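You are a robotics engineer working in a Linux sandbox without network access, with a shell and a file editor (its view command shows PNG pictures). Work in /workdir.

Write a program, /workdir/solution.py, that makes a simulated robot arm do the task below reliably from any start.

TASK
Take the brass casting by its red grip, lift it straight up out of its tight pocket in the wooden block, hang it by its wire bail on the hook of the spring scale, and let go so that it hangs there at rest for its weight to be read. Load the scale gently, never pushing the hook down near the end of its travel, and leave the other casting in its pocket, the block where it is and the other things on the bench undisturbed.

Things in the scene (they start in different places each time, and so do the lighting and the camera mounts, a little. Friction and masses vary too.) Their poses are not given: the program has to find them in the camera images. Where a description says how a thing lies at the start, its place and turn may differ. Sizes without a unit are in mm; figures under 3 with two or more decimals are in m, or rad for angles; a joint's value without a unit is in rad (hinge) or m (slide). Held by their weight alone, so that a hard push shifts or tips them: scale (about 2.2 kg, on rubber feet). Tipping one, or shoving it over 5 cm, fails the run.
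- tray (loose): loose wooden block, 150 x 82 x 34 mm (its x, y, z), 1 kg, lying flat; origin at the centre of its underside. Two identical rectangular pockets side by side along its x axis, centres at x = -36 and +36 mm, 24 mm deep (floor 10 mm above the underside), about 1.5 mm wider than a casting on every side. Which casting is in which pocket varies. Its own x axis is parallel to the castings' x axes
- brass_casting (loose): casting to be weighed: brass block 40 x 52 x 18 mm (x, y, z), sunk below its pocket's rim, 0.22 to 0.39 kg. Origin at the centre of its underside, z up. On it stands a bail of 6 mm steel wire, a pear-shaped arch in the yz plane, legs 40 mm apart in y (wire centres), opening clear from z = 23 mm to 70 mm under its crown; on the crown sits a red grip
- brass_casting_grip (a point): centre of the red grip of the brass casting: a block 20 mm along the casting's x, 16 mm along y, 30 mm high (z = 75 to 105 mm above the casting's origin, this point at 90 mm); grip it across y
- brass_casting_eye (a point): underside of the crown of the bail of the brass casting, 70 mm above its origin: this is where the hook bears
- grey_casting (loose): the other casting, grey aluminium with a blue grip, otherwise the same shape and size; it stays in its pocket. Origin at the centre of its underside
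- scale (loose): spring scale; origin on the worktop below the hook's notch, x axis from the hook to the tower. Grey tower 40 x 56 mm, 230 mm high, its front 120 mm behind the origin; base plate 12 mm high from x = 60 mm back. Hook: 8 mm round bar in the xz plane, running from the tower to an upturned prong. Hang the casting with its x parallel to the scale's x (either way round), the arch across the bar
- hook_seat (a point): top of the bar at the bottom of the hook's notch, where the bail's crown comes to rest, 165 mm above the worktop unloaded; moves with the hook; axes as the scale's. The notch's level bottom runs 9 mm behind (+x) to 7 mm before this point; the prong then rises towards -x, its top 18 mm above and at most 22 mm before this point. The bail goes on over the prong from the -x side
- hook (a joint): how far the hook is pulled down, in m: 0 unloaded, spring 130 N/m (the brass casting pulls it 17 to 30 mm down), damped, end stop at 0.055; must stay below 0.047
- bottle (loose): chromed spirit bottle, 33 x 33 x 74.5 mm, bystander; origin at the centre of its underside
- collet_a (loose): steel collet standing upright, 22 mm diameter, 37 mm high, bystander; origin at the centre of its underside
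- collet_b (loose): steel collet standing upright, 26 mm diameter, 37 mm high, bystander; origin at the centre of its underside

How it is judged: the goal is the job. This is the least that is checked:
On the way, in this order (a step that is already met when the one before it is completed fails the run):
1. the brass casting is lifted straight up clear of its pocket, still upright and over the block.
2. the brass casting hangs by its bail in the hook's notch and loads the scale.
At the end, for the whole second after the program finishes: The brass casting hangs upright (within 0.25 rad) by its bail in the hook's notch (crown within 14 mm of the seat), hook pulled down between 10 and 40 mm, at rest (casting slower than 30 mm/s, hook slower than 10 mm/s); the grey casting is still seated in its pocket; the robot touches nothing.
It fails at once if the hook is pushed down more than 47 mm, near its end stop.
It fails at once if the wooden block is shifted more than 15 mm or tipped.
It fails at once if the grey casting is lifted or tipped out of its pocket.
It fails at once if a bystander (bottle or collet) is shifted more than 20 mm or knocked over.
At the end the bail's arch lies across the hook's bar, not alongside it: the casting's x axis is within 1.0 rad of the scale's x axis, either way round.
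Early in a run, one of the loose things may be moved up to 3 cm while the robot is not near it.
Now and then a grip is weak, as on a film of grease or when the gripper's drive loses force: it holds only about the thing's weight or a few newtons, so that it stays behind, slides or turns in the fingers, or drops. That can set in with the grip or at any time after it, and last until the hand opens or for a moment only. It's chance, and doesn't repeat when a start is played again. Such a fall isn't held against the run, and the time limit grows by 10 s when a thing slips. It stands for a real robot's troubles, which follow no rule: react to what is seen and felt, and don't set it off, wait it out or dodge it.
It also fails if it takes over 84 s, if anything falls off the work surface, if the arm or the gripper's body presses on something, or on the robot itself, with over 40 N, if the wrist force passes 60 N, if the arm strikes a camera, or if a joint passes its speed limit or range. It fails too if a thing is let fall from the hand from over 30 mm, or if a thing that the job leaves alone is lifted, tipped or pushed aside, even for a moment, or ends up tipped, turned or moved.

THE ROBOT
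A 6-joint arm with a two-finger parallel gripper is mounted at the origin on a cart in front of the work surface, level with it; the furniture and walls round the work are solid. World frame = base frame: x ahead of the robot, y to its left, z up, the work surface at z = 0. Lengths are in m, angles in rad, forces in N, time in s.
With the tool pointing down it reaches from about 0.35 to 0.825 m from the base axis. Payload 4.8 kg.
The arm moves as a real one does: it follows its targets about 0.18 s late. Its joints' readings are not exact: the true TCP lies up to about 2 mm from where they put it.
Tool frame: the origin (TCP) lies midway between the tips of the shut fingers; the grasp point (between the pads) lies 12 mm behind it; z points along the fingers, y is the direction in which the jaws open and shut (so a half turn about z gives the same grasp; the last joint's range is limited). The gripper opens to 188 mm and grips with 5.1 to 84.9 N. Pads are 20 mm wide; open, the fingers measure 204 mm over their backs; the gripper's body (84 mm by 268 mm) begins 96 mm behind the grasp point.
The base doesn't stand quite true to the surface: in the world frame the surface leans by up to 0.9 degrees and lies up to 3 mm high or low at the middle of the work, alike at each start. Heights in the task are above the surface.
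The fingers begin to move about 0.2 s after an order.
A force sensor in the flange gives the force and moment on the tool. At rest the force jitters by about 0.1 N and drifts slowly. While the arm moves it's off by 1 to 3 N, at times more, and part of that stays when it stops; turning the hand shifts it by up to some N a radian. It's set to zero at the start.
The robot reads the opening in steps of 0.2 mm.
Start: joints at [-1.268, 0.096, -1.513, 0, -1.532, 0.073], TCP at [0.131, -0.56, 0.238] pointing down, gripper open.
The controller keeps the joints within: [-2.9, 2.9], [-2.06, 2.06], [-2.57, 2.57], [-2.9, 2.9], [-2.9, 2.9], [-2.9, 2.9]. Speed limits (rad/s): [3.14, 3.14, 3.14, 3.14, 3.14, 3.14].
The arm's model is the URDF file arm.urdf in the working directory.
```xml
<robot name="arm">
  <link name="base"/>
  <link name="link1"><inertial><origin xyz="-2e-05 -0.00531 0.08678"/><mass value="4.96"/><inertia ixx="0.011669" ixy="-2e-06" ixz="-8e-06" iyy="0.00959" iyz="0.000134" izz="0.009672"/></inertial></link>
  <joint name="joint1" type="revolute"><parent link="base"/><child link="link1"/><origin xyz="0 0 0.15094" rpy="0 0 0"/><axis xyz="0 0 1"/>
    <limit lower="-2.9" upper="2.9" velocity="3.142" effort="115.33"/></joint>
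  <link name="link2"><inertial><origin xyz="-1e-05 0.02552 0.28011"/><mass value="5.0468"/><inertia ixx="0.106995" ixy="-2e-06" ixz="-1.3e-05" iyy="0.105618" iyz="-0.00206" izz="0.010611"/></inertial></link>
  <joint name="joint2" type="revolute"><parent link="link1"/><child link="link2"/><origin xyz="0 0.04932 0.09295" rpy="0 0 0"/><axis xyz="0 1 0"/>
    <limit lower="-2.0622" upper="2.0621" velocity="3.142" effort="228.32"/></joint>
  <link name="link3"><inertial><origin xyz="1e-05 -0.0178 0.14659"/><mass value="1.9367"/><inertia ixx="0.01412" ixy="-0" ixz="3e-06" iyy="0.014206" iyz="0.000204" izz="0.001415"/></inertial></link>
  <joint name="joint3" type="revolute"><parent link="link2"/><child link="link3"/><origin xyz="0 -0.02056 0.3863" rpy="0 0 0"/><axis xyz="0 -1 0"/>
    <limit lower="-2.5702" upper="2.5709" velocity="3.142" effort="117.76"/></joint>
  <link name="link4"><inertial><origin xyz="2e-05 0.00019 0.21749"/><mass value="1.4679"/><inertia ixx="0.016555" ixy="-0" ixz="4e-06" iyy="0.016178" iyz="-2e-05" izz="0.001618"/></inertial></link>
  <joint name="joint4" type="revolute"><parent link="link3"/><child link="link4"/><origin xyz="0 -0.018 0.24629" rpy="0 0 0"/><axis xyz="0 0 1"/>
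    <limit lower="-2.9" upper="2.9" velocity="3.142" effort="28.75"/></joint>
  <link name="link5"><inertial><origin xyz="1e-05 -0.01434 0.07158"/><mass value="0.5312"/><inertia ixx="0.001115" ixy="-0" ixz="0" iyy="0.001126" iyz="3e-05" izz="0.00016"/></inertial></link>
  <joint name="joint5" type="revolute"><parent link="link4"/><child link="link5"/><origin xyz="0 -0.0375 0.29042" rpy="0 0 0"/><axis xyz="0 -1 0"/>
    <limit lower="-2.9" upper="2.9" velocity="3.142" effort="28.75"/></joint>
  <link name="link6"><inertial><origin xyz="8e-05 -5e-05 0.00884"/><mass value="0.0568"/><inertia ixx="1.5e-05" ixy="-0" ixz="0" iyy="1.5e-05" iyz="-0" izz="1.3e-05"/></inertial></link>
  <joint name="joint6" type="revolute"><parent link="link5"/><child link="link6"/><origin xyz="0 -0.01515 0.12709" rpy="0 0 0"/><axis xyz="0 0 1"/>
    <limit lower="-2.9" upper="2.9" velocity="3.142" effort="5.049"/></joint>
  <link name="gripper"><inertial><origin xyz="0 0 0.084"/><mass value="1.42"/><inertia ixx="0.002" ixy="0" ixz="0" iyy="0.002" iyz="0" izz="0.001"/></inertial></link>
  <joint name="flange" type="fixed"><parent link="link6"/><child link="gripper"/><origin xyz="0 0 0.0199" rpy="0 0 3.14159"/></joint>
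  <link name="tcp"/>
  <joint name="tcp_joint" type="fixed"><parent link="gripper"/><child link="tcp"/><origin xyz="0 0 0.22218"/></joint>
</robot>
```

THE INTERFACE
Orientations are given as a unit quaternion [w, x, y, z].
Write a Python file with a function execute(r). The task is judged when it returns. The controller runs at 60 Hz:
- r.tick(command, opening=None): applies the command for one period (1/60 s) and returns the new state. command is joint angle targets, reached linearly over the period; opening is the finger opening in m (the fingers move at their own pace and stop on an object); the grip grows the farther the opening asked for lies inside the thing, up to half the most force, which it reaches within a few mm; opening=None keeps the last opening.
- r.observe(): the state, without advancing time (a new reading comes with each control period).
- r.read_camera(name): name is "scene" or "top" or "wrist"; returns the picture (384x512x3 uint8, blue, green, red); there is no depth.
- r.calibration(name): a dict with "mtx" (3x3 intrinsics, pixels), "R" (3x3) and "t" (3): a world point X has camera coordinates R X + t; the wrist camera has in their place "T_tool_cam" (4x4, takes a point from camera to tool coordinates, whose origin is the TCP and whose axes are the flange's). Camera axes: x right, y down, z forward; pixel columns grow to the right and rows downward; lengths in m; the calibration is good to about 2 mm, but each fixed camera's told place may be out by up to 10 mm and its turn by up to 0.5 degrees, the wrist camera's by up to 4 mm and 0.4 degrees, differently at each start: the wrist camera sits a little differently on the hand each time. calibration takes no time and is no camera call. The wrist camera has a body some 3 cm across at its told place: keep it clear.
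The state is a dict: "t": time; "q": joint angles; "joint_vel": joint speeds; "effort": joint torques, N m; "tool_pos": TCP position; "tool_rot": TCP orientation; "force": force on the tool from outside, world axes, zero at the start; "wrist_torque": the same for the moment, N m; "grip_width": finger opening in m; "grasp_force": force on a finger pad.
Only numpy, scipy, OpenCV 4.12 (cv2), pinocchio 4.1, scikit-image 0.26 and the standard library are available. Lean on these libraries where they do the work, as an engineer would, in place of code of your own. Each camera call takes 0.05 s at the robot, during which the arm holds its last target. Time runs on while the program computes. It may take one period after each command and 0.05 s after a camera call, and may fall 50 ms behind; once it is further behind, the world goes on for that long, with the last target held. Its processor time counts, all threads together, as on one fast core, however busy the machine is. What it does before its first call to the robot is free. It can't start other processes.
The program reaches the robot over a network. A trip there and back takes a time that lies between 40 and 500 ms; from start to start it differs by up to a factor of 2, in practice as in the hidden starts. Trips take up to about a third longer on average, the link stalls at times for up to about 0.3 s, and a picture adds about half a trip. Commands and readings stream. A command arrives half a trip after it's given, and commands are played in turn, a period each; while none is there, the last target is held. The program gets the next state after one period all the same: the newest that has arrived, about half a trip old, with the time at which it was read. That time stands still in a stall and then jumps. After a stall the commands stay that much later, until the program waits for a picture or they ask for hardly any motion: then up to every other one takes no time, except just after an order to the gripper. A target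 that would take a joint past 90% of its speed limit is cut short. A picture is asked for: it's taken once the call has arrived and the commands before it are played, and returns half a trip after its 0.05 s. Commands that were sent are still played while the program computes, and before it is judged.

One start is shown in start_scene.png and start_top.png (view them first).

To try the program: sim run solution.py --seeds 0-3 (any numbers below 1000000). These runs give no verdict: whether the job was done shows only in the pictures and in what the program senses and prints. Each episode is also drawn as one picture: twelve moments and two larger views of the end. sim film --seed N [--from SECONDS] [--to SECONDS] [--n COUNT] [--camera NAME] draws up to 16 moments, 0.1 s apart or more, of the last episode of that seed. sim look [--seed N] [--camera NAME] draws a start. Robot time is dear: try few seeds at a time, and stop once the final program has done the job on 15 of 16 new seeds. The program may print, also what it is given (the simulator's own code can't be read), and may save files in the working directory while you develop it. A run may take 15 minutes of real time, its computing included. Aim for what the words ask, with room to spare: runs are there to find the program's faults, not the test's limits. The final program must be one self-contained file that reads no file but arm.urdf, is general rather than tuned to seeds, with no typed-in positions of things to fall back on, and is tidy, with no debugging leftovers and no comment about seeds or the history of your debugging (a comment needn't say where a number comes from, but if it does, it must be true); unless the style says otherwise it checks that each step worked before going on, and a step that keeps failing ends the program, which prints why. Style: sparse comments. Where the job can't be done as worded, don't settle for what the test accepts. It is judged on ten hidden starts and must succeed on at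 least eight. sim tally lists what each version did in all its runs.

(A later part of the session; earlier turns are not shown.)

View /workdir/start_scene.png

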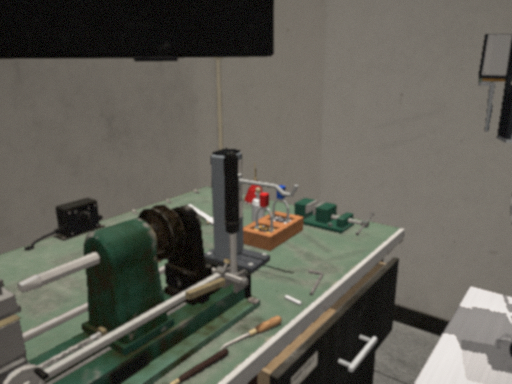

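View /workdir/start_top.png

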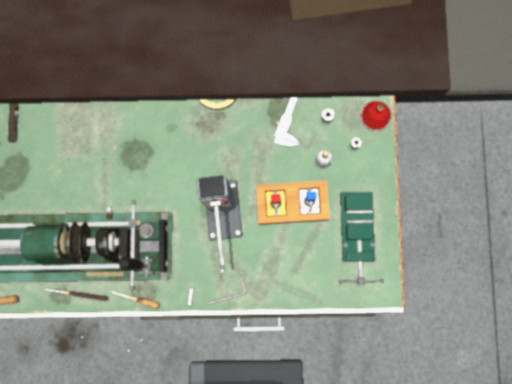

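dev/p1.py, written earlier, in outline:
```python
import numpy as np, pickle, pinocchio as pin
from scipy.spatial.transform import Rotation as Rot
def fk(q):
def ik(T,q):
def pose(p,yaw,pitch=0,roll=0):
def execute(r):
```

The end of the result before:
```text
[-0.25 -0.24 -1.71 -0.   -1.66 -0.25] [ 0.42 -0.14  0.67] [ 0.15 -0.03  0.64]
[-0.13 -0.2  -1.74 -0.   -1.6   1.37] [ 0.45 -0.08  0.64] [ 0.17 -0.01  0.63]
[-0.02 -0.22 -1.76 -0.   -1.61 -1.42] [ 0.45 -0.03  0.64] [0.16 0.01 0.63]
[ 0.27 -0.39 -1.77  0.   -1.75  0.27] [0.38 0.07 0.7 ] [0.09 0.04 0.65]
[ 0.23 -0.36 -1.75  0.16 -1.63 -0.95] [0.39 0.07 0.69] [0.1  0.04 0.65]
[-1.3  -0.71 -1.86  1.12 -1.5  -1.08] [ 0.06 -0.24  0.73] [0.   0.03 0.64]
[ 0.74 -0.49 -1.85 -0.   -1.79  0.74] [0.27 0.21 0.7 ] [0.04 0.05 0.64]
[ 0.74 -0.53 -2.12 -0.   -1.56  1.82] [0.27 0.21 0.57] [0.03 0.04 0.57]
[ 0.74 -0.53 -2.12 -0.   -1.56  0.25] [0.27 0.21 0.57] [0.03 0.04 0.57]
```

```bash
cd /workdir; sim run dev/p2.py --seeds 1; python3 -c "
import pickle,cv2,numpy as np
o=pickle.load(open('dev/p2.pkl','rb'));V=o['v'];ims=[v[0] for v in V[:7]]+[V[7][3],V[8][3]]
print(o['cal'])
cv2.imwrite('m.png',np.vstack([np.hstack(ims[k:k+3]) for k in (0,3,6)]))"
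```

View /workdir/m.png

```text
seed 1: ran (30.59 s)
  peaks (forces smoothed over 0.04 s; joint_speed as a share of its limit): {'wrist_N': 4.66, 'joint_speed': 0.48}
  printed:
    3.325 [ 0.0004  0.0002  0.0002  0.0002 -0.0006 -0.0012] [-0.0001  0.0003  0.    ] [1.62 6.79 0.28] [ 0.  0. -0.] 0.18810000000000002
    6.3833 [ 0.     -0.     -0.     -0.0002 -0.      0.0011] [-0. -0.  0.] [-1.27 -0.25  0.03] [-0.  0.  0.] 0.18810000000000002
    10.9583 [-0.      0.      0.     -0.0001  0.0001 -0.0006] [ 0.     -0.0001  0.    ] [-4.080e+00  1.003e+01  1.000e-02] [-0.  0.  0.] 0.18810000000000002
    14.075 [-0.     -0.0001 -0.0001 -0.0002  0.      0.0011] [-0.     -0.0001  0.    ] [2.12 7.03 0.16] [-0.  0.  0.] 0.100092
    16.5667 [-0.0001 -0.0001 -0.0002 -0.0001 -0.0002 -0.0013] [-0.0001 -0.0001 -0.0001] [-4.44  8.93  0.95] [-0. -0.  0.] 0.100092
    19.4917 [-0.0011 -0.0021  0.0001 -0.0003 -0.0001  0.0001] [-0.0005  0.0002  0.0007] [-4.88  6.44  2.  ] [ 0. -0.  0.] 0.100092
    23.0583 [ 0.0005  0.001  -0.0003  0.0003  0.0004  0.0002] [-0.      0.0003 -0.0005] [1.54 7.31 0.12] [0. 0. 0.] 0.049932000000000004
    25.4 [ 0.0005 -0.      0.0002  0.0001 -0.0002  0.0007] [-0.0001  0.0002  0.0001] [1.37 1.37 0.45] [-0. -0.  0.] 0.049932000000000004
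    28.7667 [-0.0002 -0.      0.     -0.0005 -0.     -0.0012] [ 0.0002 -0.0002  0.    ] [0.66 8.59 0.12] [-0.  0. -0.] 0.049932000000000004
seed 1 drawn, picture: /workdir/pics/film_3_1.png
1 run
{'top': {'mtx': array([[650.95115707,   0.        , 265.44978844],
       [  0.        , 650.95115707, 185.43260594],
       [  0.        ,   0.        ,   1.        ]]), 'R': array([[-0.01898488, -0.99977393, -0.00957435],
       [-0.98943492,  0.02016344, -0.14356868],
       [ 0.14372928,  0.00674756, -0.98959404]]), 't': array([-0.08746858,  0.6016848 ,  1.33977504])}, 'scene': {'mtx': array([[444.21862992,   0.        , 253.88024288],
       [  0.        , 444.21862992, 194.18853462],
       [  0.        ,   0.        ,   1.        ]]), 'R': array([[-0.79604533, -0.6051731 , -0.0087953 ],
       [-0.1617914 ,  0.22677878, -0.96041394],
       [ 0.58321126, -0.76311002, -0.27843799]]), 't': array([0.45494576, 0.22712645, 0.57939065])}, 'wrist': {'mtx': array([[339.21521039,   0.        , 257.38695519],
       [  0.        , 339.21521039, 194.77489596],
       [  0.        ,   0.        ,   1.        ]]), 'T_tool_cam': array([[-1.90230366e-04, -9.73211120e-01, -2.29913199e-01,
         7.17995810e-02],
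       [ 9.99999915e-01, -2.69156797e-04,  3.11926578e-04,
         3.78758756e-03],
       [-3.65453115e-04, -2.29913120e-01,  9.73211089e-01,
        -2.02624311e-01],
       [ 0.00000000e+00,  0.00000000e+00,  0.00000000e+00,
         1.00000000e+00]])}}
```

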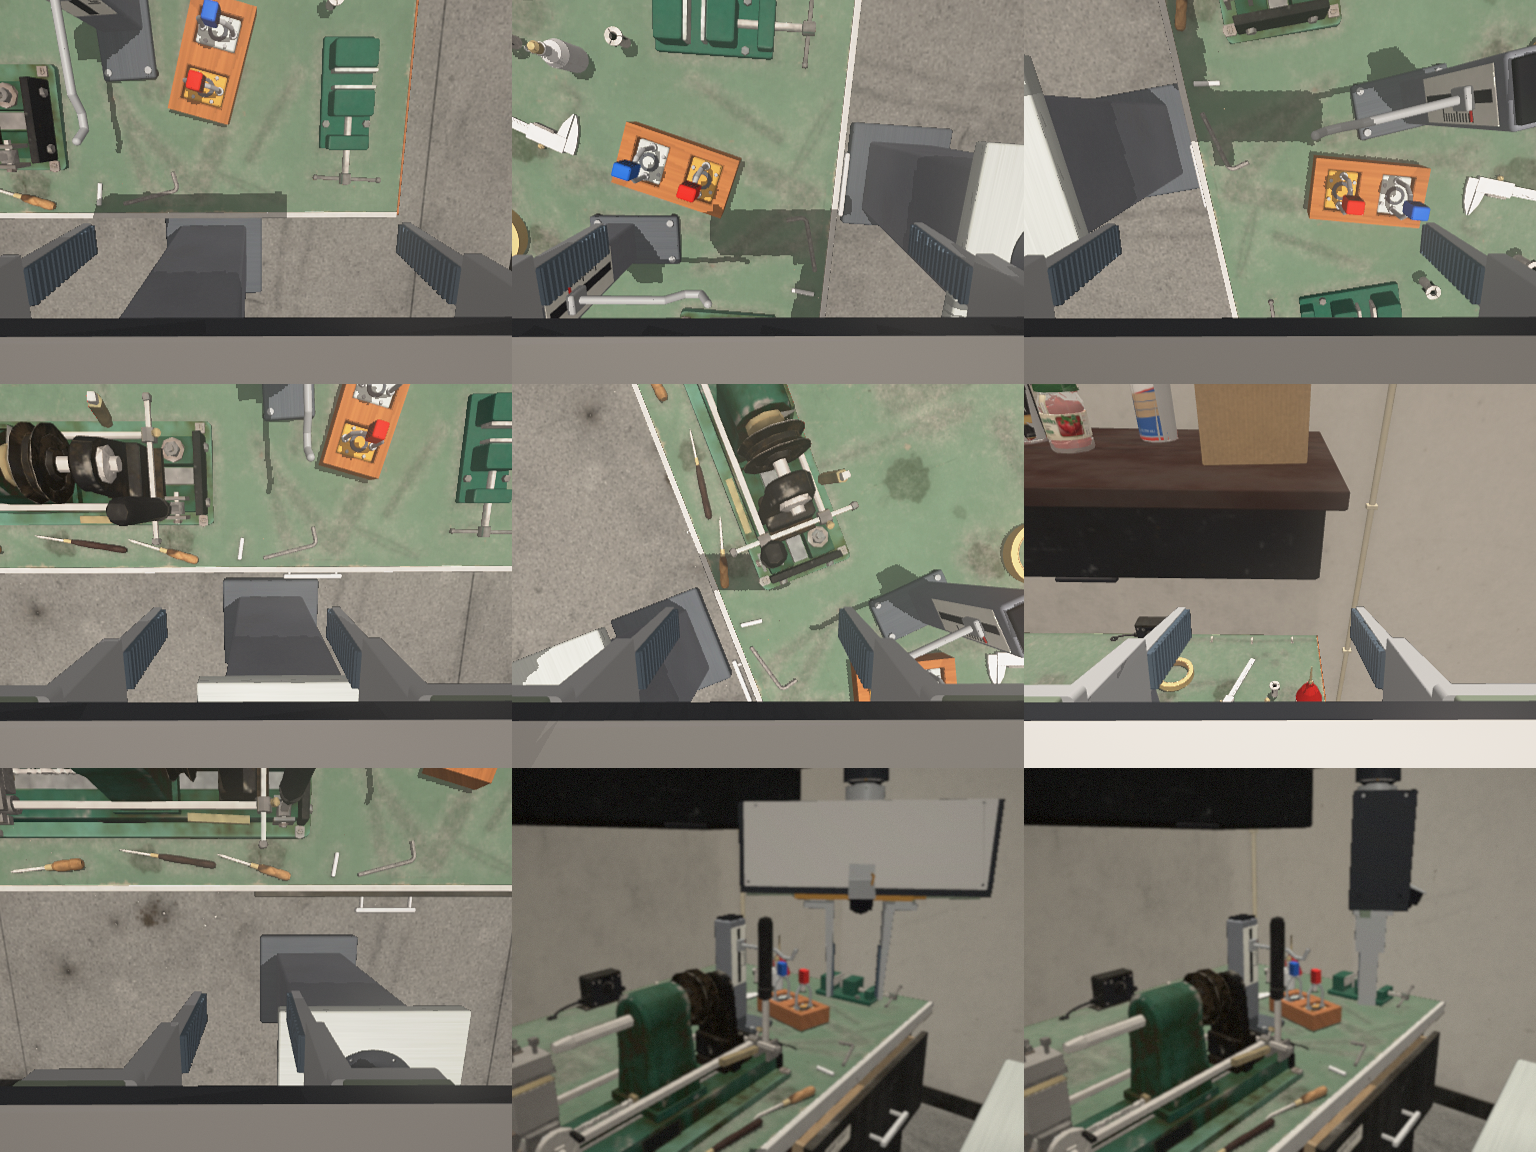

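```bash
cd /workdir; cat > dev/tri3.py <<'E'
import numpy as np,pickle,sys
sys.path.insert(0,'dev')
from p1 import fk
np.set_printoptions(precision=1,suppress=True)
o=pickle.load(open('dev/p2.pkl','rb'));K=o['cal']['wrist']['mtx'];Tc=o['cal']['wrist']['T_tool_cam']
Ts=[fk(v[1]['q']) for v in o['v']]
def tri(rs):
    A=sum(np.eye(3)-np.outer(d,d) for o,d in rs);b=sum((np.eye(3)-np.outer(d,d))@o for o,d in rs)
    p=np.linalg.solve(A,b);return p*1e3,[round(np.linalg.norm(np.cross(p-o,d)),4) for o,d in rs]
def wr(v,u):
    T=Ts[v]@Tc;d=T[:3,:3]@np.linalg.inv(K)@[u[0]%512,u[1]%384,1];return T[:3,3],d/np.linalg.norm(d)
def fr(n,u):
    c=o['cal'][n];d=c['R'].T@np.linalg.inv(c['mtx'])@[u[0]%512,u[1]%384,1];return -c['R'].T@c['t'],d/np.linalg.norm(d)
print('lever ball centre',tri([wr(3,(121,511)),wr(4,(773,553))]),tri([wr(3,(121,511)),wr(4,(773,553)),fr('scene',(765,924))]))
print('shelf',tri([wr(5,(1349,492)),fr('top',(950-512,88))]))
print('tv',tri([wr(5,(1319,578)),fr('scene',(800,826))]))
for v,ax,us in [(7,0,[(741,890),(991,896),(741,801),(1004,799),(797,899),(918,906),(860,912),(828,999)]),(8,1,[(1350,909),(1408,909),(1354,790),(1417,790),(1423,897),(1357,912),(1388,912),(1358,1003),(1376,1003),(1356,778),(1400,778)])]:
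  for u in us:
    c,d=fr('scene',u);Ti=np.linalg.inv(Ts[v]);c=Ti[:3,:3]@c+Ti[:3,3];d=Ti[:3,:3]@d
    print(v,u,[(c+d*(k-c[ax])/d[ax])*1e3 for k in ((0,-.028) if ax==0 else (0,-.134))])
E
python3 dev/tri3.py
```

```text
lever ball centre (array([442.1, 156.6, 277.2]), [np.float64(0.0009), np.float64(0.0009)]) (array([443.3, 161.5, 258.3]), [np.float64(0.0026), np.float64(0.0047), np.float64(0.0034)])
shelf (array([ 649.9, -337.3,  568.9]), [np.float64(0.0019), np.float64(0.0019)])
tv (array([ 701.5, -317.5,  401.5]), [np.float64(0.0012), np.float64(0.0012)])
7 (741, 890) [array([   0. , -139.2, -119.7]), array([ -28. , -133.1, -123.1])]
7 (991, 896) [array([   0. ,  137.1, -116.2]), array([ -28. ,  128.2, -119.8])]
7 (741, 801) [array([   0. , -136.8, -218.2]), array([ -28. , -130.8, -216.3])]
7 (1004, 799) [array([   0. ,  137.2, -214.9]), array([ -28. ,  128.3, -213.2])]
7 (797, 899) [array([   0. ,  -73.1, -110. ]), array([ -28. ,  -70.6, -114. ])]
7 (918, 906) [array([   0. ,   62.2, -104.1]), array([ -28. ,   57.3, -108.4])]
7 (860, 912) [array([  0. ,  -0.9, -96.2]), array([ -28. ,   -2.3, -100.9])]
7 (828, 999) [array([  0. , -33.9,  11.6]), array([-28. , -33.5,   1. ])]
8 (1350, 909) [array([ 25.8,   0. , -99.2]), array([  26. , -134. , -121.2])]
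8 (1408, 909) [array([ -38.8,    0. , -100.3]), array([ -21.8, -134. , -122. ])]
8 (1354, 790) [array([  26.2,    0. , -227.3]), array([  26.2, -134. , -215.9])]
8 (1417, 790) [array([ -39. ,    0. , -225.8]), array([ -22. , -134. , -214.8])]
8 (1423, 897) [array([ -54.,   -0., -114.]), array([ -33. , -134. , -132.2])]
8 (1357, 912) [array([ 17.7,   0. , -95.8]), array([  20. , -134. , -118.7])]
8 (1388, 912) [array([-17. ,   0. , -96.5]), array([  -5.7, -134. , -119.2])]
8 (1358, 1003) [array([12. ,  0. , 15.8]), array([  15.8, -134. ,  -36.2])]
8 (1376, 1003) [array([-9.4,  0. , 14.6]), array([  -0.1, -134. ,  -37. ])]
8 (1356, 778) [array([  24.5,    0. , -239.2]), array([  25. , -134. , -224.7])]
8 (1400, 778) [array([ -20.9,    0. , -238. ]), array([  -8.6, -134. , -223.8])]
```

```bash
cd /workdir; cat > dev/vis.py <<'E'
from dataclasses import dataclass
from functools import lru_cache
from itertools import product

import cv2
import numpy as np
import pinocchio as pin
from scipy.ndimage import map_coordinates
from scipy.optimize import least_squares
from scipy.spatial.transform import Rotation

inv = np.linalg.inv
norm = np.linalg.norm


def frame(xyz=(0, 0, 0), yaw=0.0, pitch=0.0, roll=0.0):
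    T = np.eye(4)
    T[:3, :3] = pin.rpy.rpyToMatrix(float(roll), float(pitch), float(yaw))
    T[:3, 3] = xyz
    return T


def apply(T, points):
    return np.asarray(points) @ T[:3, :3].T + T[:3, 3]


def shifted(T, offset):
    return frame(offset) @ T


def yaw_of(T):
    return np.arctan2(-T[0, 1], T[1, 1])


def tilt_of(T):
    return np.arccos(np.clip(T[2, 2], -1, 1))


def unit(v):
    return v / norm(v, axis=-1, keepdims=True)


def along(a, b, spacing, trim=0.0):
    length = norm(b - a)
    n = max(2, round(length / spacing))
    return a + np.outer(trim + (np.arange(n) + 0.5) / n * (length - 2 * trim), (b - a) / length)


class Box:
    """Axis-aligned box given by its ranges in mm."""

    def __init__(self, x, y, z, colour=None, spacing=0.004):
        self.lo, self.hi = np.sort([x, y, z]).T / 1000
        self.centre, self.half = (self.lo + self.hi) / 2, (self.hi - self.lo) / 2
        self.colour, self.spacing = colour, spacing

    def outline(self, eye):
        """Points on the silhouette seen from eye, with their outward directions."""
        bounds, facing = (self.lo, self.hi), (eye < self.lo, eye > self.hi)
        for k, si, sj in product(range(3), (0, 1), (0, 1)):
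            i, j = (k + 1) % 3, (k + 2) % 3
            if facing[si][i] == facing[sj][j] or self.half[k] < 0.003:
                continue
            a, b = self.lo.copy(), self.hi.copy()
            a[i] = b[i] = bounds[si][i]
            a[j] = b[j] = bounds[sj][j]
            out = unit(np.cross(b - a, a - eye))
            points = along(a, b, self.spacing, trim=min(0.003, self.half[k] / 3))
            yield points, np.tile(out * np.sign(out @ (a - self.centre)), (len(points), 1))

    def hides(self, eye, points):
        rays = points - eye + 1e-12
        near, far = np.sort([(self.lo - eye) / rays, (self.hi - eye) / rays], axis=0)
        enter, leave = near.max(1), far.min(1)
        return (enter < leave) & (leave > 0) & (enter < 1)

    def distance(self, points):
        d = abs(points - self.centre) - self.half
        return norm(np.maximum(d, 0), axis=-1) + np.minimum(d.max(-1), 0)

    def surface(self, spacing):
        axes = [np.linspace(a, b, int(np.ceil((b - a) / spacing)) + 1) for a, b in zip(self.lo, self.hi)]
        points = np.array(list(product(*axes)))
        return points[self.distance(points) > -1e-6]


class Bar:
    """Bent round bar through corners given in mm, with a ball at its far end."""

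    def __init__(self, corners, radius, colour):
        self.corners, self.radius, self.colour = np.array(corners) / 1000, radius / 1000, colour

    def outline(self, eye):
        for a, b in zip(self.corners, self.corners[1:]):
            points, out = along(a, b, 0.003, trim=0.001), unit(np.cross(b - a, a - eye))
            for side in (out, -out):
                yield points + self.radius * side, np.tile(side, (len(points), 1))
        ahead = unit(np.cross(b - eye, out))
        ahead *= np.sign(ahead @ (b - a))
        turn = np.linspace(-1.2, 1.2, 7)
        outs = np.outer(np.cos(turn), ahead) + np.outer(np.sin(turn), out)
        yield b + self.radius * outs, outs

    def hides(self, eye, points):
        rays, axis = unit(points - eye), np.vstack([along(a, b, 0.004) for a, b in zip(self.corners, self.corners[1:])])
        depth = rays @ (axis - eye).T
        miss = ((axis - eye) ** 2).sum(1) - depth ** 2
        return ((miss < (1.5 * self.radius) ** 2) & (depth < norm(points - eye, axis=1)[:, None])).any(1)


def grip(colour, x=0, z=0):
    return Box((x - 10, x + 10), (-8, 8), (z + 75, z + 105), colour, 0.002)


def pads(width):
    w = 500 * width
    return [Box((-10, 10), (s * w, s * (w + 2)), (-45, 0), "pad", 0.002) for s in (-1, 1)]


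def hand(width):
    w = 500 * width
    fingers = [Box((-x, x), (s * w, s * (w + y)), z) for s in (-1, 1)
               for x, y, z in ((11, 9, (-45, 1)), (18, 12, (-100, -42)), (18, 42, (-110, -97)))]
    return fingers + [Box((-56, 28), (-134, 134), (-205, -108))]


CASTING = [grip("red"), Box((-20, 20), (-26, 26), (0, 18), "brass", 0.003)]
BLOCK = [Box((-75, 75), (-41, 41), (0, 34), "wood"), grip("red", 36, 10), grip("blue", -36, 10)]
HOOK = Bar([(108, 0, 174), (27, 0, 174), (9, 0, 161), (-7, 0, 161), (-17, 0, 179)], 4, "steel")
CAP = Box((122, 158), (-25, 25), (229, 232), "black", 0.003)
PLATE = Box((60, 180), (-35, 35), (0, 12), "grey")
TOWER = Box((120, 160), (-28, 28), (12, 229))
SCALE = [HOOK, CAP, PLATE, TOWER]


def ramp(x, zero, one):
    return np.clip((x - zero) / (one - zero), 0, 1)


class Picture:
    """A camera image with its pose and, per material, a map that is 1 on it and 0 off it."""

    def __init__(self, image, mtx, pose, screens=()):
        self.mtx, self.pose, self.screens = np.array(mtx), pose, list(screens)
        b, g, r = cv2.split(cv2.GaussianBlur(image.astype(np.float32), (0, 0), 0.6) + 2)
        light = np.log((b + g + r) / np.median(b + g + r))
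        rg, gb, br = (r - g) / (r + g), (g - b) / (g + b), (b - r) / (b + r)
        grey = ramp((2 * g - r - b) / (2 * g + r + b), 0.07, 0.005)
        self.maps = {
            "red": ramp(rg, 0.22, 0.5),
            "blue": ramp(br, 0.15, 0.45),
            "wood": ramp(rg, -0.05, 0.15),
            "brass": ramp(gb, 0.1, 0.27) * ramp(rg, 0.17, 0.11),
            "pad": ramp(br, 0.02, 0.13),
            "grey": grey,
            "black": ramp(light, 0.0, -0.8) * (0.5 + 0.5 * grey),
            "steel": 0.6 * grey + 0.5 * ramp(light, -0.6, 0.4),
        }

    def project(self, points):
        p = apply(inv(self.pose), points) @ self.mtx.T
        return p[..., :2] / p[..., 2:]

    def sample(self, colour, pixels, order=1):
        return map_coordinates(self.maps[colour], [pixels[..., 1], pixels[..., 0]], order=order, mode="nearest")

    def outlines(self, parts, pose):
        """Per coloured part: its colour, the visible outline points and their outward directions."""
        eye = apply(inv(pose), self.pose[:3, 3])
        for part in parts:
            if part.colour is None:
                continue
            points, outs = map(np.vstack, zip(*part.outline(eye)))
            pixels = self.project(apply(pose, points))
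            seen = ((pixels > 4) & (pixels < np.array(self.maps["red"].shape[::-1]) - 5)).all(1)
            beside = apply(pose, points + 0.002 * outs)
            for others, where in [(parts, pose)] + self.screens:
                local_eye, local = apply(inv(where), self.pose[:3, 3]), apply(inv(where), beside)
                for other in others:
                    if other is not part:
                        seen &= ~other.hides(local_eye, local)
            if seen.sum() >= 4:
                yield part.colour, points[seen], outs[seen]

    def edges(self, parts, pose, reach):
        """Outline points, their image normals, the image edges found within reach pixels, and the share found."""
        steps = np.arange(-reach, reach + 0.1, 0.25)
        found, total = [np.zeros((0, 7))], 0
        for colour, points, outs in self.outlines(parts, pose):
            normals = unit((outs @ (inv(self.pose) @ pose)[:3, :3].T)[:, :2])
            lines = self.project(apply(pose, points))[:, None] + steps[:, None] * normals[:, None]
            drop = sum(self.sample(colour, lines - d * normals[:, None]) - self.sample(colour, lines + d * normals[:, None])
                       for d in (0.7, 1.5)) / 2
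            best = (drop * (1 - 0.4 * (steps / reach) ** 2)).argmax(1)
            weights = np.maximum(drop - 0.6 * drop[np.arange(len(best)), best, None], 0) * (abs(steps - steps[best, None]) <= 1.5)
            edge = (lines * weights[..., None]).sum(1) / (weights.sum(1)[:, None] + 1e-9)
            good = (drop[np.arange(len(best)), best] > 0.25) & (best > 0) & (best < len(steps) - 1)
            found.append(np.hstack([points, normals, edge])[good])
            total += len(points)
        found = np.vstack(found)
        return found[:, :3], found[:, 3:5], found[:, 5:], total


def fit(pictures, parts, guess, sigma, pivot=(0, 0, 0), reaches=(6, 4, 3, 2.5)):
    """Pull a model onto the image edges. sigma: how far it may move and turn about pivot, in its own axes.

    Returns the pose and the share of the visible outline that lies on an edge."""
    sigma, about = np.array(sigma), frame(pivot)

    def posed(x):
        T = frame(x[:3] * sigma[:3])
        T[:3, :3] = pin.exp3(x[3:] * sigma[3:])
        return guess @ about @ T @ inv(about)

    def gaps(x):
        T = posed(x)
        return np.concatenate([((p.project(apply(T, points)) - edge) * normals).sum(1)
                               for p, (points, normals, edge, _) in zip(pictures, matches)])

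    def residuals(x):
        gap = gaps(x)
        return np.r_[0.5 * np.sign(gap) * reach / 4 * np.sqrt(np.log1p((4 * gap / reach) ** 2)), x]

    x = np.zeros(6)
    for reach in reaches:
        matches = [p.edges(parts, posed(x), reach) for p in pictures]
        x = least_squares(residuals, x, max_nfev=8, xtol=1e-3, ftol=1e-3).x
    return posed(x), (abs(gaps(x)) < 1.2).sum() / max(sum(m[3] for m in matches), 20)


def search(picture, parts, poses, offsets, gap=0.003):
    """The pose, shifted by one of the offsets, at which the model's outlines have most contrast."""
    best = (-np.inf, poses[0])
    for pose in poses:
        score = np.zeros(len(offsets))
        for colour, points, outs in picture.outlines(parts, pose):
            keep = slice(None, None, max(1, len(points) // 24))
            for side in (-1, 1):
                probes = apply(pose, (points + side * gap * outs)[keep]) + offsets[:, None]
                score -= side * picture.sample(colour, picture.project(probes), order=0).mean(1)
        if score.max() > best[0]:
            best = (score.max(), shifted(pose, offsets[score.argmax()]))
    return best[1]


def grid(xs, ys, zs=(0,)):
    return np.array(list(product(xs, ys, zs)), float)
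E
cat > dev/ba.py <<'E'
import sys,pickle,time;sys.path.insert(0,'dev')
from vis import *
from p1 import fk
np.set_printoptions(precision=1,suppress=True,linewidth=150)
def draw(im,p,parts,T,f=2):
    for c,pts,_ in p.outlines(parts,T):
        for u in p.project(apply(T,pts)):cv2.circle(im,tuple(np.round((u+.5)*f-.5).astype(int).tolist()),1,(255,0,255),-1)
if __name__=='__main__':
  out=[]
  for name,S,B,vs in [('p1',frame((.4405,-.0193,.005),.354),frame((.452,-.147,.005),.36+np.pi),[1,2,3,4,5,6,7]),('p2',frame((.49,.02,.005),.03),frame((.55,-.115,.005),-.25+np.pi),[0,1,2,3])]:
    o=pickle.load(open(f'dev/{name}.pkl','rb'));K=o['cal']['wrist']['mtx'];Tc=o['cal']['wrist']['T_tool_cam']
    for v in vs:
        im,s=o['v'][v][:2];T=fk(s['q']);w=s['grip_width'];t=time.time()
        p=Picture(im,K,Tc);H,qp=fit([p],pads(w),np.eye(4),[.003]*3+[.005]*3,Tc[:3,3],(8,6,4,3,2.5))
        M=inv(H)@Tc
        p=Picture(im,K,T@M,[(hand(w),T)]);g=np.arange(-.04,.041,.003)
        s2=search(p,SCALE,[S@frame(yaw=a) for a in np.arange(-.2,.21,.04)],grid(g,g));s2,qs=fit([p],SCALE,s2,[.02,.02,.005,.008,.008,.1])
        b2=search(p,BLOCK,[B@frame(yaw=a) for a in np.arange(-.2,.21,.05)],grid(g,g));b2,qb=fit([p],BLOCK,b2,[.02,.02,.005,.008,.008,.1])
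        print(name,v,'pad',H[:3,3]*1e3,round(qp,2),'seat',apply(s2,[0,0,.165])*1e3,round(yaw_of(s2),3),round(qs,2),'grip',apply(b2,[.036,0,.1])*1e3,round(yaw_of(b2),3),round(qb,2),round(time.time()-t,2))
        d=cv2.resize(im,None,fx=2,fy=2);draw(d,p,SCALE,s2);draw(d,p,BLOCK,b2);p.screens=[];draw(d,p,pads(w),T);out.append(d[:660])
  cv2.imwrite('m.png',np.vstack([np.hstack([out[i] for i in k]) for k in ((0,1),(3,4),(7,9))]))
E
OMP_NUM_THREADS=1 python3 dev/ba.py
```

View /workdir/m.png

```text
p1 1 pad [-3.1  0.8 -1.8] 0.8 seat [438.2 -17.3 166.9] 0.357 0.86 grip [ 409.1 -143.9  102.9] -2.787 0.81 0.23
p1 2 pad [-3.1  0.8 -1.2] 0.73 seat [438.6 -17.5 166.3] 0.364 0.9 grip [ 410.2 -146.4  103.4] -2.788 0.82 0.26
p1 3 pad [ 0.8  1.4 -0.1] 0.3 seat [434.  -15.7 166.6] 0.357 0.82 grip [ 405.4 -142.9  104.7] -2.788 0.77 0.23
p1 4 pad [-3.6  0.8 -3.6] 0.8 seat [435.2 -21.2 166.7] 0.359 0.63 grip [ 410.3 -145.1  102.4] -2.787 0.79 0.26
p1 5 pad [-3.7  0.7 -2.8] 0.83 seat [438.4 -18.3 161.7] 0.357 0.75 grip [ 411.7 -145.8  102.5] -2.789 0.78 0.28
p1 6 pad [-3.7  0.7 -2.9] 0.84 seat [440.3 -16.6 166.2] 0.362 0.88 grip [ 411.1 -143.2  101.1] -2.789 0.76 0.24
p1 7 pad [-3.5  0.7 -2.8] 0.78 seat [437.7 -21.  163.4] 0.372 0.68 grip [ 412.1 -144.9  101.1] -2.788 0.68 0.25
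p2 0 pad [-3.3 -4.1 -1.5] 0.26 seat [487.3  14.  163.6] 0.065 0.91 grip [531.  -88.8 103.4] 2.876 0.66 0.25
p2 1 pad [-3.9 -3.  -3. ] 0.49 seat [506.4   2.4 168.1] 0.066 1.0 grip [531.6 -87.4 100.6] 2.877 0.64 0.21
p2 2 pad [-2.2 -3.1 -3.3] 0.31 seat [506.8   1.4 170.9] 0.07 0.72 grip [531.6 -87.7 101.1] 2.876 0.62 0.25
p2 3 pad [-2.1 -3.  -3. ] 0.45 seat [506.6   1.8 170. ] 0.086 0.74 grip [530.5 -86.7 103.6] 2.876 0.68 0.24
```

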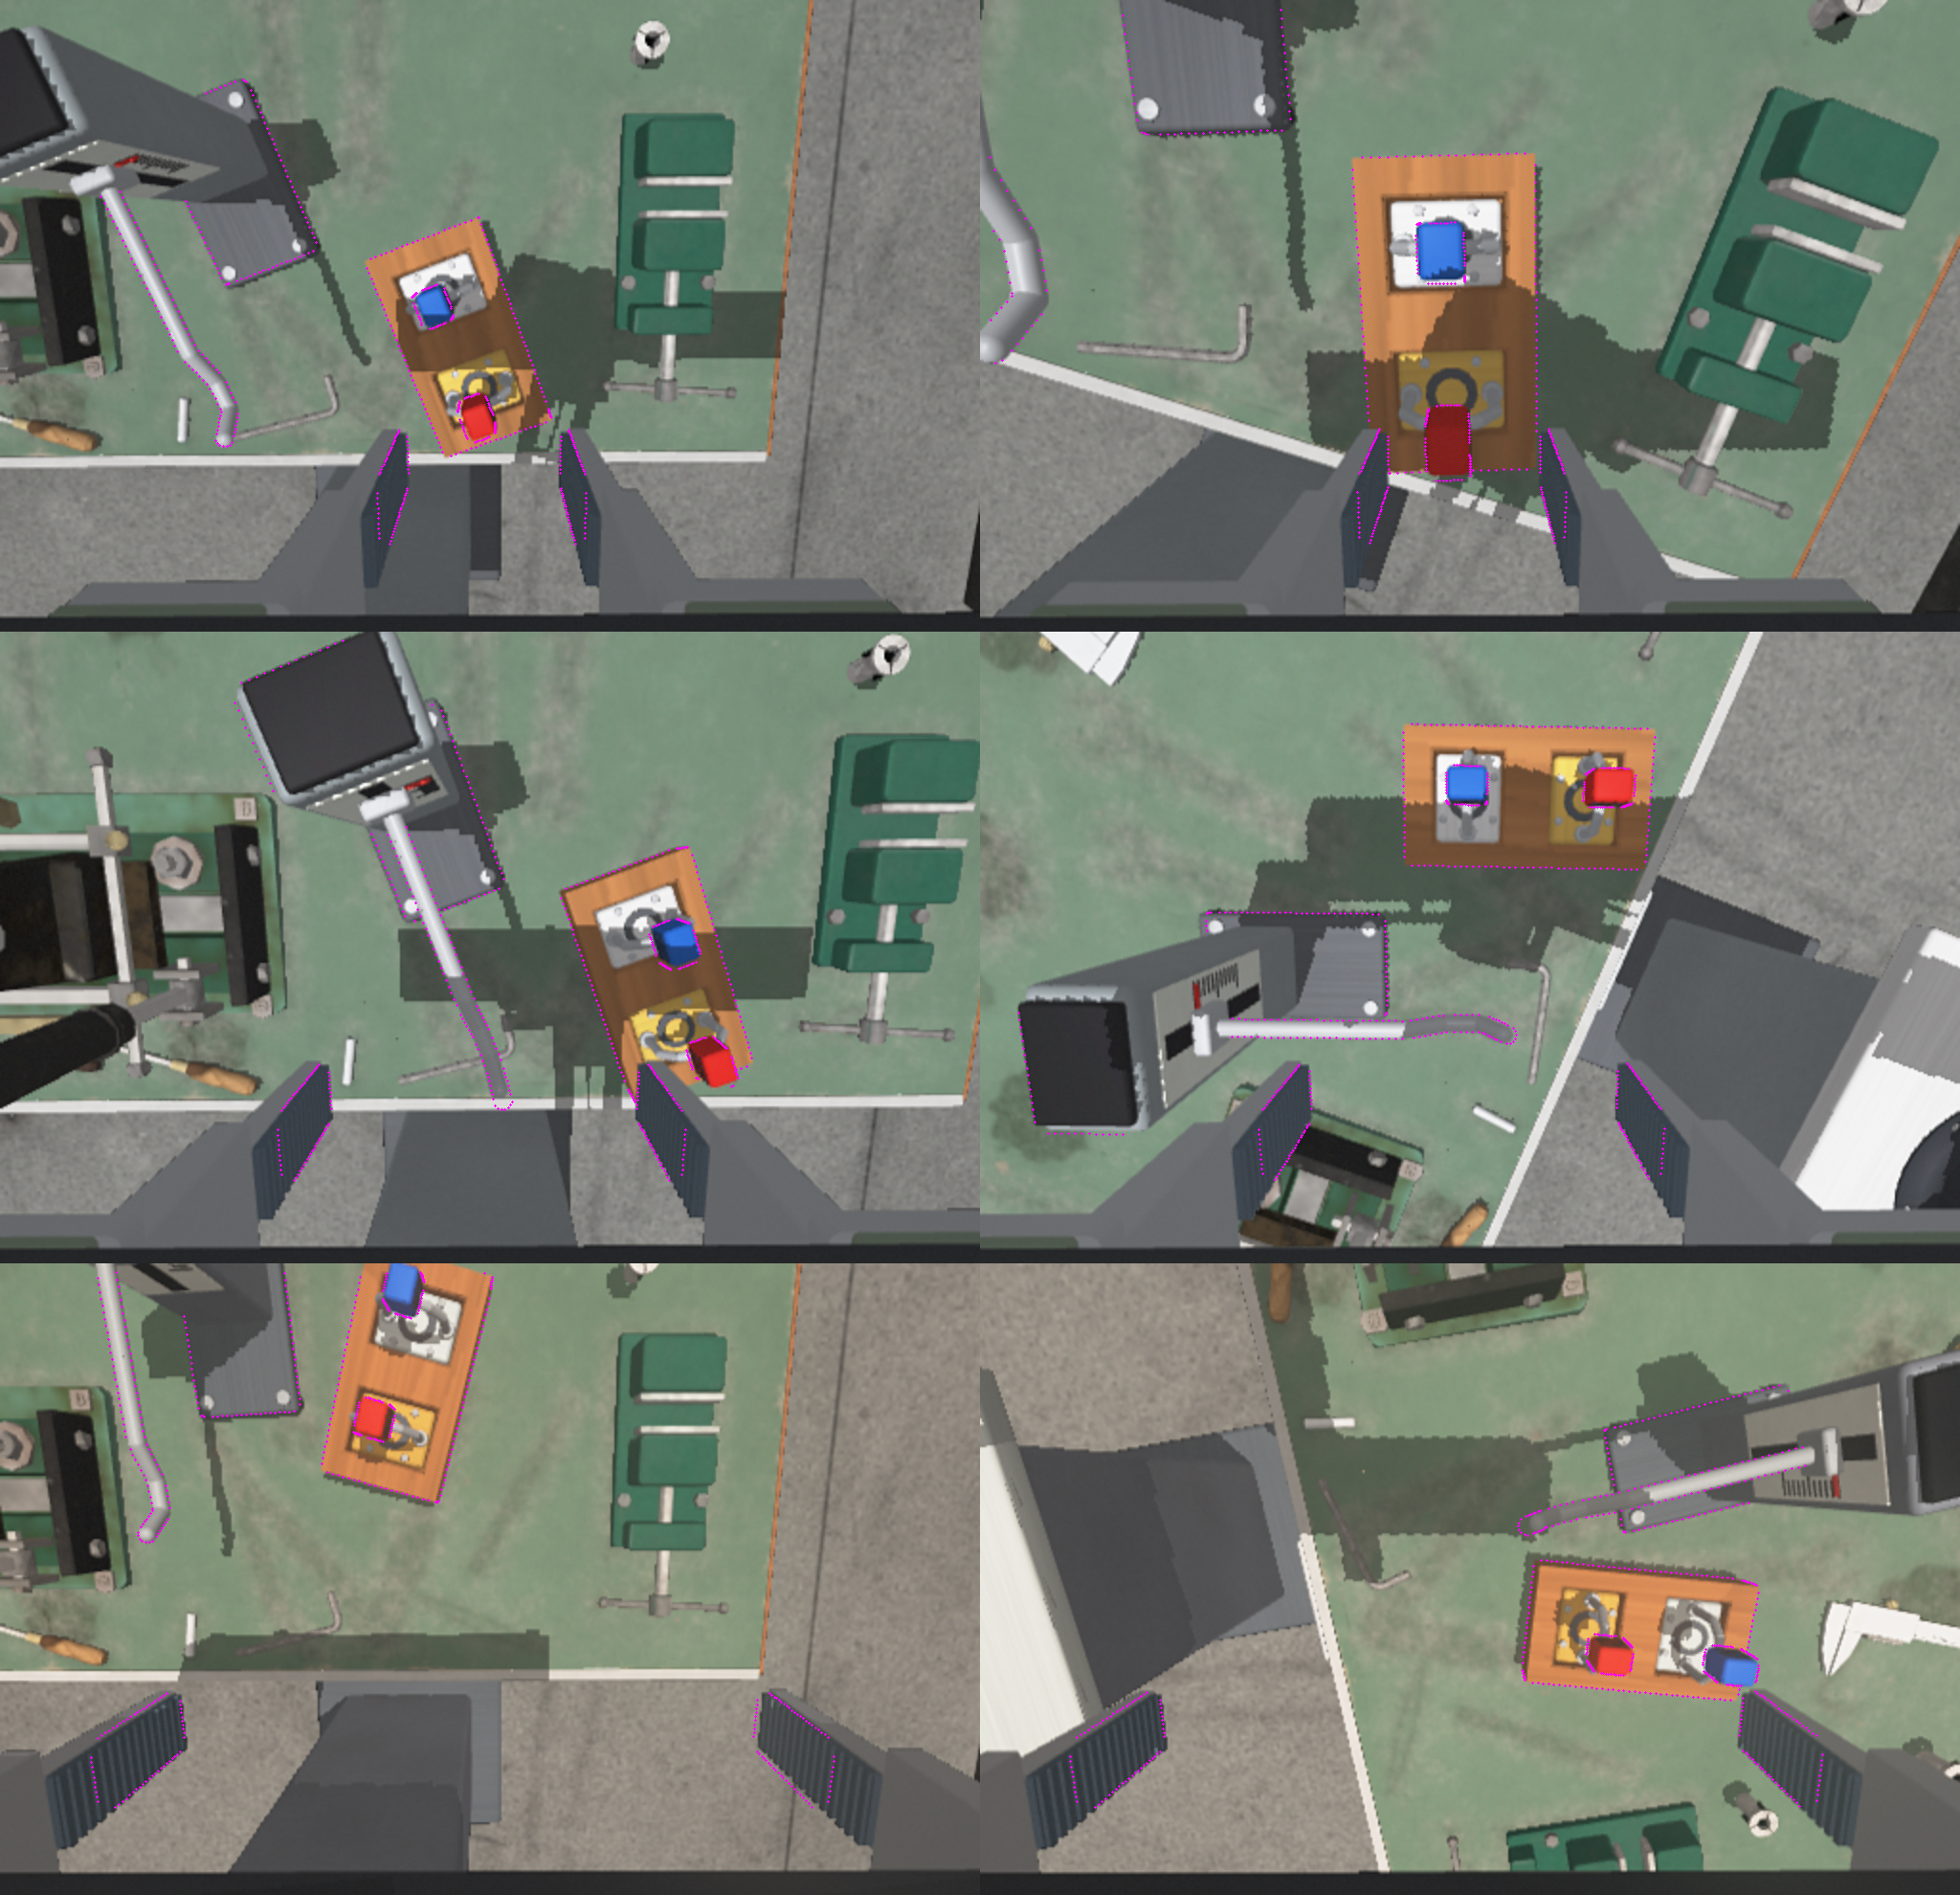

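```bash
cd /workdir; python3 - <<'E'
s=open('dev/vis.py').read()
s=s.replace('(-45, 0), "pad"','(-62, 0), "pad"').replace('"pad": ramp(br, 0.02, 0.13),','"pad": 2 * ramp(br, -0.06, 0.18),')
s=s.replace('CAP = Box((122, 158), (-25, 25), (229, 232)','CAP = Box((123, 157), (-23, 23), (229, 231)').replace('(-28, 28), (12, 229))','(-28, 28), (12, 224))')
open('dev/vis.py','w').write(s)
E
cat > dev/ba2.py <<'E'
import sys,pickle,time;sys.path.insert(0,'dev')
from vis import *
import vis
from p1 import fk
from ba import draw
def d6(x):
    T=frame(x[:3]);T[:3,:3]=pin.exp3(np.array(x[3:]));return T
sets=[('p1',frame((.4385,-.018,.002),.358),frame((.4445,-.132,.003),-2.788),list(range(0,9)),range(1,8)),('p2',frame((.5065,.002,.003),.068),frame((.566,-.097,.002),2.876),list(range(0,7)),range(1,5))]
D=[]
for k,(name,S,B,vs,svs) in enumerate(sets):
    o=pickle.load(open(f'dev/{name}.pkl','rb'));K=o['cal']['wrist']['mtx'];Tc=o['cal']['wrist']['T_tool_cam']
    for v in vs:
        im,s=o['v'][v][:2];D.append(dict(k=k,v=v,im=im,T=fk(s['q']),w=s['grip_width'],sc=v in svs))
names='padx0 padx1 padz0 padz1 pady capx0 capx1 capy capz plx0 plx1 ply Az Bx Bz Ex Ez f cx cy gripshrink'.split()
N=len(names)
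def shape(x,w):
    d=dict(zip(names,x));y=500*w+d['pady']
    P=[Box((-10+d['padx0'],10+d['padx1']),(s*y,s*(y+2)),(-62+d['padz0'],d['padz1']),'pad',.002) for s in(-1,1)]
    H=Bar([(108,0,174+d['Az']),(27+d['Bx'],0,174+d['Bz']),(9,0,161),(-7,0,161),(-17+d['Ex'],0,179+d['Ez'])],4,'steel')
    C=Box((123+d['capx0'],157+d['capx1']),(-23-d['capy'],23+d['capy']),(229+d['capz'],231+d['capz']),'black',.003)
    L=Box((60+d['plx0'],180+d['plx1']),(-35-d['ply'],35+d['ply']),(0,12),'grey')
    g=d['gripshrink']
    Bk=[BLOCK[0]]+[Box((c-10+g,c+10-g),(-8+g,8-g),(85+g,115-g),col,.002) for c,col in((36,'red'),(-36,'blue'))]
    return P,[H,C,L,TOWER],Bk
def poses(x,d):
    k=d['k'];z=x[N+18*k:N+18*k+18];e=x[N+36+6*d['i']:][:6]
    M=frame(z[:3])@Tc@d6([0,0,0,*z[3:6]]);Kk=K.copy();Kk[0,0]*=1+x[17]/1000;Kk[1,1]*=1+x[17]/1000;Kk[0,2]+=x[18];Kk[1,2]+=x[19]
    T=d['T']@d6(e)
    return Kk,T@M,[T,sets[k][1]@d6(z[6:12]),sets[k][2]@d6(z[12:])]
for i,d in enumerate(D):d['i']=i
sig=np.r_[np.full(N,3.),np.tile([.003]*3+[.005]*3+[.01]*3+[.02]*3+[.01]*3+[.02]*3,2),np.tile([.0005]*3+[.001]*3,len(D))]
x=np.zeros(len(sig));x[N:N+3]=[.0035,-.0008,0];x[N+18:N+21]=[.003,.003,0]
for reach in (6,5,3,3,2.5):
    Ms=[]
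    for d in D:
        Kk,C,Ts=poses(x,d);sh=shape(x[:N],d['w'])
        for j in range(3):
            if j==1 and not d['sc'] or j==0 and d['w']<.02 or j==2 and d['k']==1 and d['v']>3 or j==2 and d['v']>7:continue
            p=Picture(d['im'],Kk,C,[(hand(d['w']),Ts[0])] if j else [])
            for n,part in enumerate(sh[j]):
                if part.colour is None:continue
                p.screens=([(hand(d['w']),Ts[0])] if j else [])+[([q for q in sh[j] if q is not part],Ts[j])]
                pts,nr,ed,tot=p.edges([part],Ts[j],reach)
                if len(pts):Ms.append((d,j,n,part,pts,nr,ed))
    def res(y,split=False):
        x=y*sig;r=[];cache={}
        for d,j,n,old,pts,nr,ed in Ms:
            if d['i'] not in cache:cache[d['i']]=poses(x,d),shape(x[:N],d['w'])
            (Kk,C,Ts),sh=cache[d['i']];new=sh[j][n]
            if isinstance(old,Box):P=new.lo+(pts-old.lo)/(old.hi-old.lo)*(new.hi-new.lo)
            else:P=pts+np.stack([np.interp(pts[:,0],old.corners[::-1,0],(new.corners-old.corners)[::-1,a]) for a in range(3)],1)
            u=apply(inv(C)@Ts[j],P)@Kk.T;r.append(((u[:,:2]/u[:,2:]-ed)*nr).sum(1))
        if split:return r
        g=np.concatenate(r);return np.r_[.5*np.sign(g)*reach/4*np.sqrt(np.log1p((4*g/reach)**2)),y]
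    x=least_squares(res,x/sig,max_nfev=6).x*sig
    print(reach,dict(zip(names,x[:N].round(1).tolist())))
print(x[N:N+36].reshape(6,6)*1e3);print(x[N+36:].reshape(-1,6)*1e3)
r=res(x/sig,True)
for key in sorted({(m[1],m[2]) for m in Ms}):
    g=np.concatenate([a for a,m in zip(r,Ms) if (m[1],m[2])==key]);print(key,len(g),np.median(g).round(2),np.median(abs(g)).round(2))
E
OMP_NUM_THREADS=1 python3 dev/ba2.py
```

```text
6 {'padx0': 0.0, 'padx1': -0.7, 'padz0': -2.4, 'padz1': -1.1, 'pady': 0.3, 'capx0': -4.5, 'capx1': -2.0, 'capy': -0.0, 'capz': -4.3, 'plx0': -3.4, 'plx1': -0.7, 'ply': 0.3, 'Az': -0.6, 'Bx': -0.5, 'Bz': -0.9, 'Ex': 0.7, 'Ez': -0.8, 'f': 0.2, 'cx': -0.7, 'cy': 0.3, 'gripshrink': 1.1}
5 {'padx0': 0.1, 'padx1': -0.6, 'padz0': -2.3, 'padz1': -1.0, 'pady': 0.4, 'capx0': -4.6, 'capx1': -2.3, 'capy': -0.1, 'capz': -3.7, 'plx0': -3.5, 'plx1': -0.8, 'ply': 0.3, 'Az': -0.7, 'Bx': -0.1, 'Bz': -0.9, 'Ex': 0.6, 'Ez': -0.1, 'f': 0.2, 'cx': -0.5, 'cy': 0.3, 'gripshrink': 1.0}
3 {'padx0': 0.0, 'padx1': -0.7, 'padz0': -2.4, 'padz1': -1.0, 'pady': 0.4, 'capx0': -4.3, 'capx1': -1.8, 'capy': -0.0, 'capz': -4.2, 'plx0': -3.2, 'plx1': -0.6, 'ply': 0.3, 'Az': -0.7, 'Bx': -0.1, 'Bz': -0.8, 'Ex': 0.7, 'Ez': 0.0, 'f': 0.9, 'cx': -0.6, 'cy': 0.2, 'gripshrink': 1.0}
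3 {'padx0': -0.0, 'padx1': -0.7, 'padz0': -2.3, 'padz1': -0.9, 'pady': 0.4, 'capx0': -4.5, 'capx1': -2.1, 'capy': -0.1, 'capz': -3.7, 'plx0': -3.3, 'plx1': -0.7, 'ply': 0.3, 'Az': -0.7, 'Bx': -0.0, 'Bz': -0.8, 'Ex': 0.8, 'Ez': 0.1, 'f': 0.6, 'cx': -0.5, 'cy': 0.3, 'gripshrink': 1.0}
2.5 {'padx0': -0.0, 'padx1': -0.7, 'padz0': -2.3, 'padz1': -0.9, 'pady': 0.4, 'capx0': -4.3, 'capx1': -1.7, 'capy': -0.0, 'capz': -4.2, 'plx0': -3.1, 'plx1': -0.4, 'ply': 0.3, 'Az': -0.6, 'Bx': 0.0, 'Bz': -0.8, 'Ex': 0.8, 'Ez': 0.1, 'f': 0.9, 'cx': -0.6, 'cy': 0.3, 'gripshrink': 1.0}
[[  3.2  -1.4   0.8   2.1   2.    2.3]
 [  0.3  -0.2   2.5   9.2   3.4  -0.5]
 [  0.4   0.7   0.7  -9.7  -4.   -1. ]
 [  2.6   2.9   0.2   2.2  -0.9   1.7]
 [  3.8   1.6   0.8   9.8   4.6  -3.1]
 [  0.4  -0.6   2.   -4.8 -11.1  -1.6]]
[[ 0.   0.   0.   0.  -0.  -0. ]
 [ 0.5  0.4  0.  -0.4  0.5  0.1]
 [-0.3 -0.1 -0.2  0.   0.  -0. ]
 [-0.2  0.3  0.1 -0.2 -0.2 -0. ]
 [ 0.  -0.5 -0.1  0.4 -0.   0.1]
 [-0.4 -0.   0.4 -0.  -0.6  0. ]
 [ 0.4 -0.  -0.3  0.2  0.3 -0. ]
 [ 0.1 -0.4 -0.   0.1  0.  -0.2]
 [-0.  -0.   0.   0.  -0.   0. ]
 [ 0.2  0.1  0.  -0.1  0.2  0.1]
 [ 0.1 -0.  -0.1  0.1  0.1  0.1]
 [-0.3  0.1 -0.1 -0.  -0.2  0.1]
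 [-0.2 -0.3  0.1  0.3 -0.3 -0.1]
 [ 0.1 -0.1  0.1  0.1  0.2 -0.1]
 [-0.  -0.  -0.   0.  -0.   0. ]
 [-0.   0.  -0.   0.  -0.  -0. ]]
(0, 0) 1260 -0.04 0.19
(0, 1) 1260 -0.1 0.21
(1, 0) 615 0.12 0.17
(1, 1) 237 -0.05 0.24
(1, 2) 726 0.0 0.27
(2, 0) 1252 0.01 0.1
(2, 1) 556 -0.1 0.31
(2, 2) 565 0.11 0.37
```

```bash
cd /workdir; python3 - <<'E'
s=open('dev/ba2.py').read()
s=s.replace("f cx cy gripshrink'","f cx cy gripshrink Cx Dx'").replace("(9,0,161),(-7,0,161)","(9+d['Cx'],0,161),(-7+d['Dx'],0,161)").replace("157+d['capx1']","157-d['capx0']")
open('dev/ba2.py','w').write(s)
E
OMP_NUM_THREADS=1 python3 dev/ba2.py | sed -n '5,11p;28,40p'
```

```text
2.5 {'padx0': 0.0, 'padx1': -0.7, 'padz0': -2.3, 'padz1': -0.9, 'pady': 0.4, 'capx0': -1.3, 'capx1': -0.0, 'capy': 0.0, 'capz': -4.9, 'plx0': -1.5, 'plx1': 0.9, 'ply': 0.3, 'Az': -1.0, 'Bx': 2.0, 'Bz': -0.9, 'Ex': 3.4, 'Ez': 0.1, 'f': 0.9, 'cx': -0.6, 'cy': 0.2, 'gripshrink': 1.0, 'Cx': 2.7, 'Dx': 2.9}
[[  3.3  -1.4   0.8   2.1   2.    2.2]
 [ -1.3  -0.3   2.4   8.6  -2.3  -0.9]
 [  0.5   0.7   0.7  -9.9  -4.1  -0.9]
 [  2.7   2.9   0.2   2.3  -0.9   1.7]
 [  2.1   1.6   0.5  10.1  -0.4  -3.3]
 [  0.4  -0.6   2.   -4.8 -11.1  -1.5]]
(0, 0) 1260 -0.04 0.19
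(0, 1) 1260 -0.1 0.21
(1, 0) 603 0.11 0.17
(1, 1) 236 -0.04 0.21
(1, 2) 727 0.01 0.26
(2, 0) 1252 0.01 0.1
(2, 1) 557 -0.09 0.32
(2, 2) 565 0.11 0.37
```

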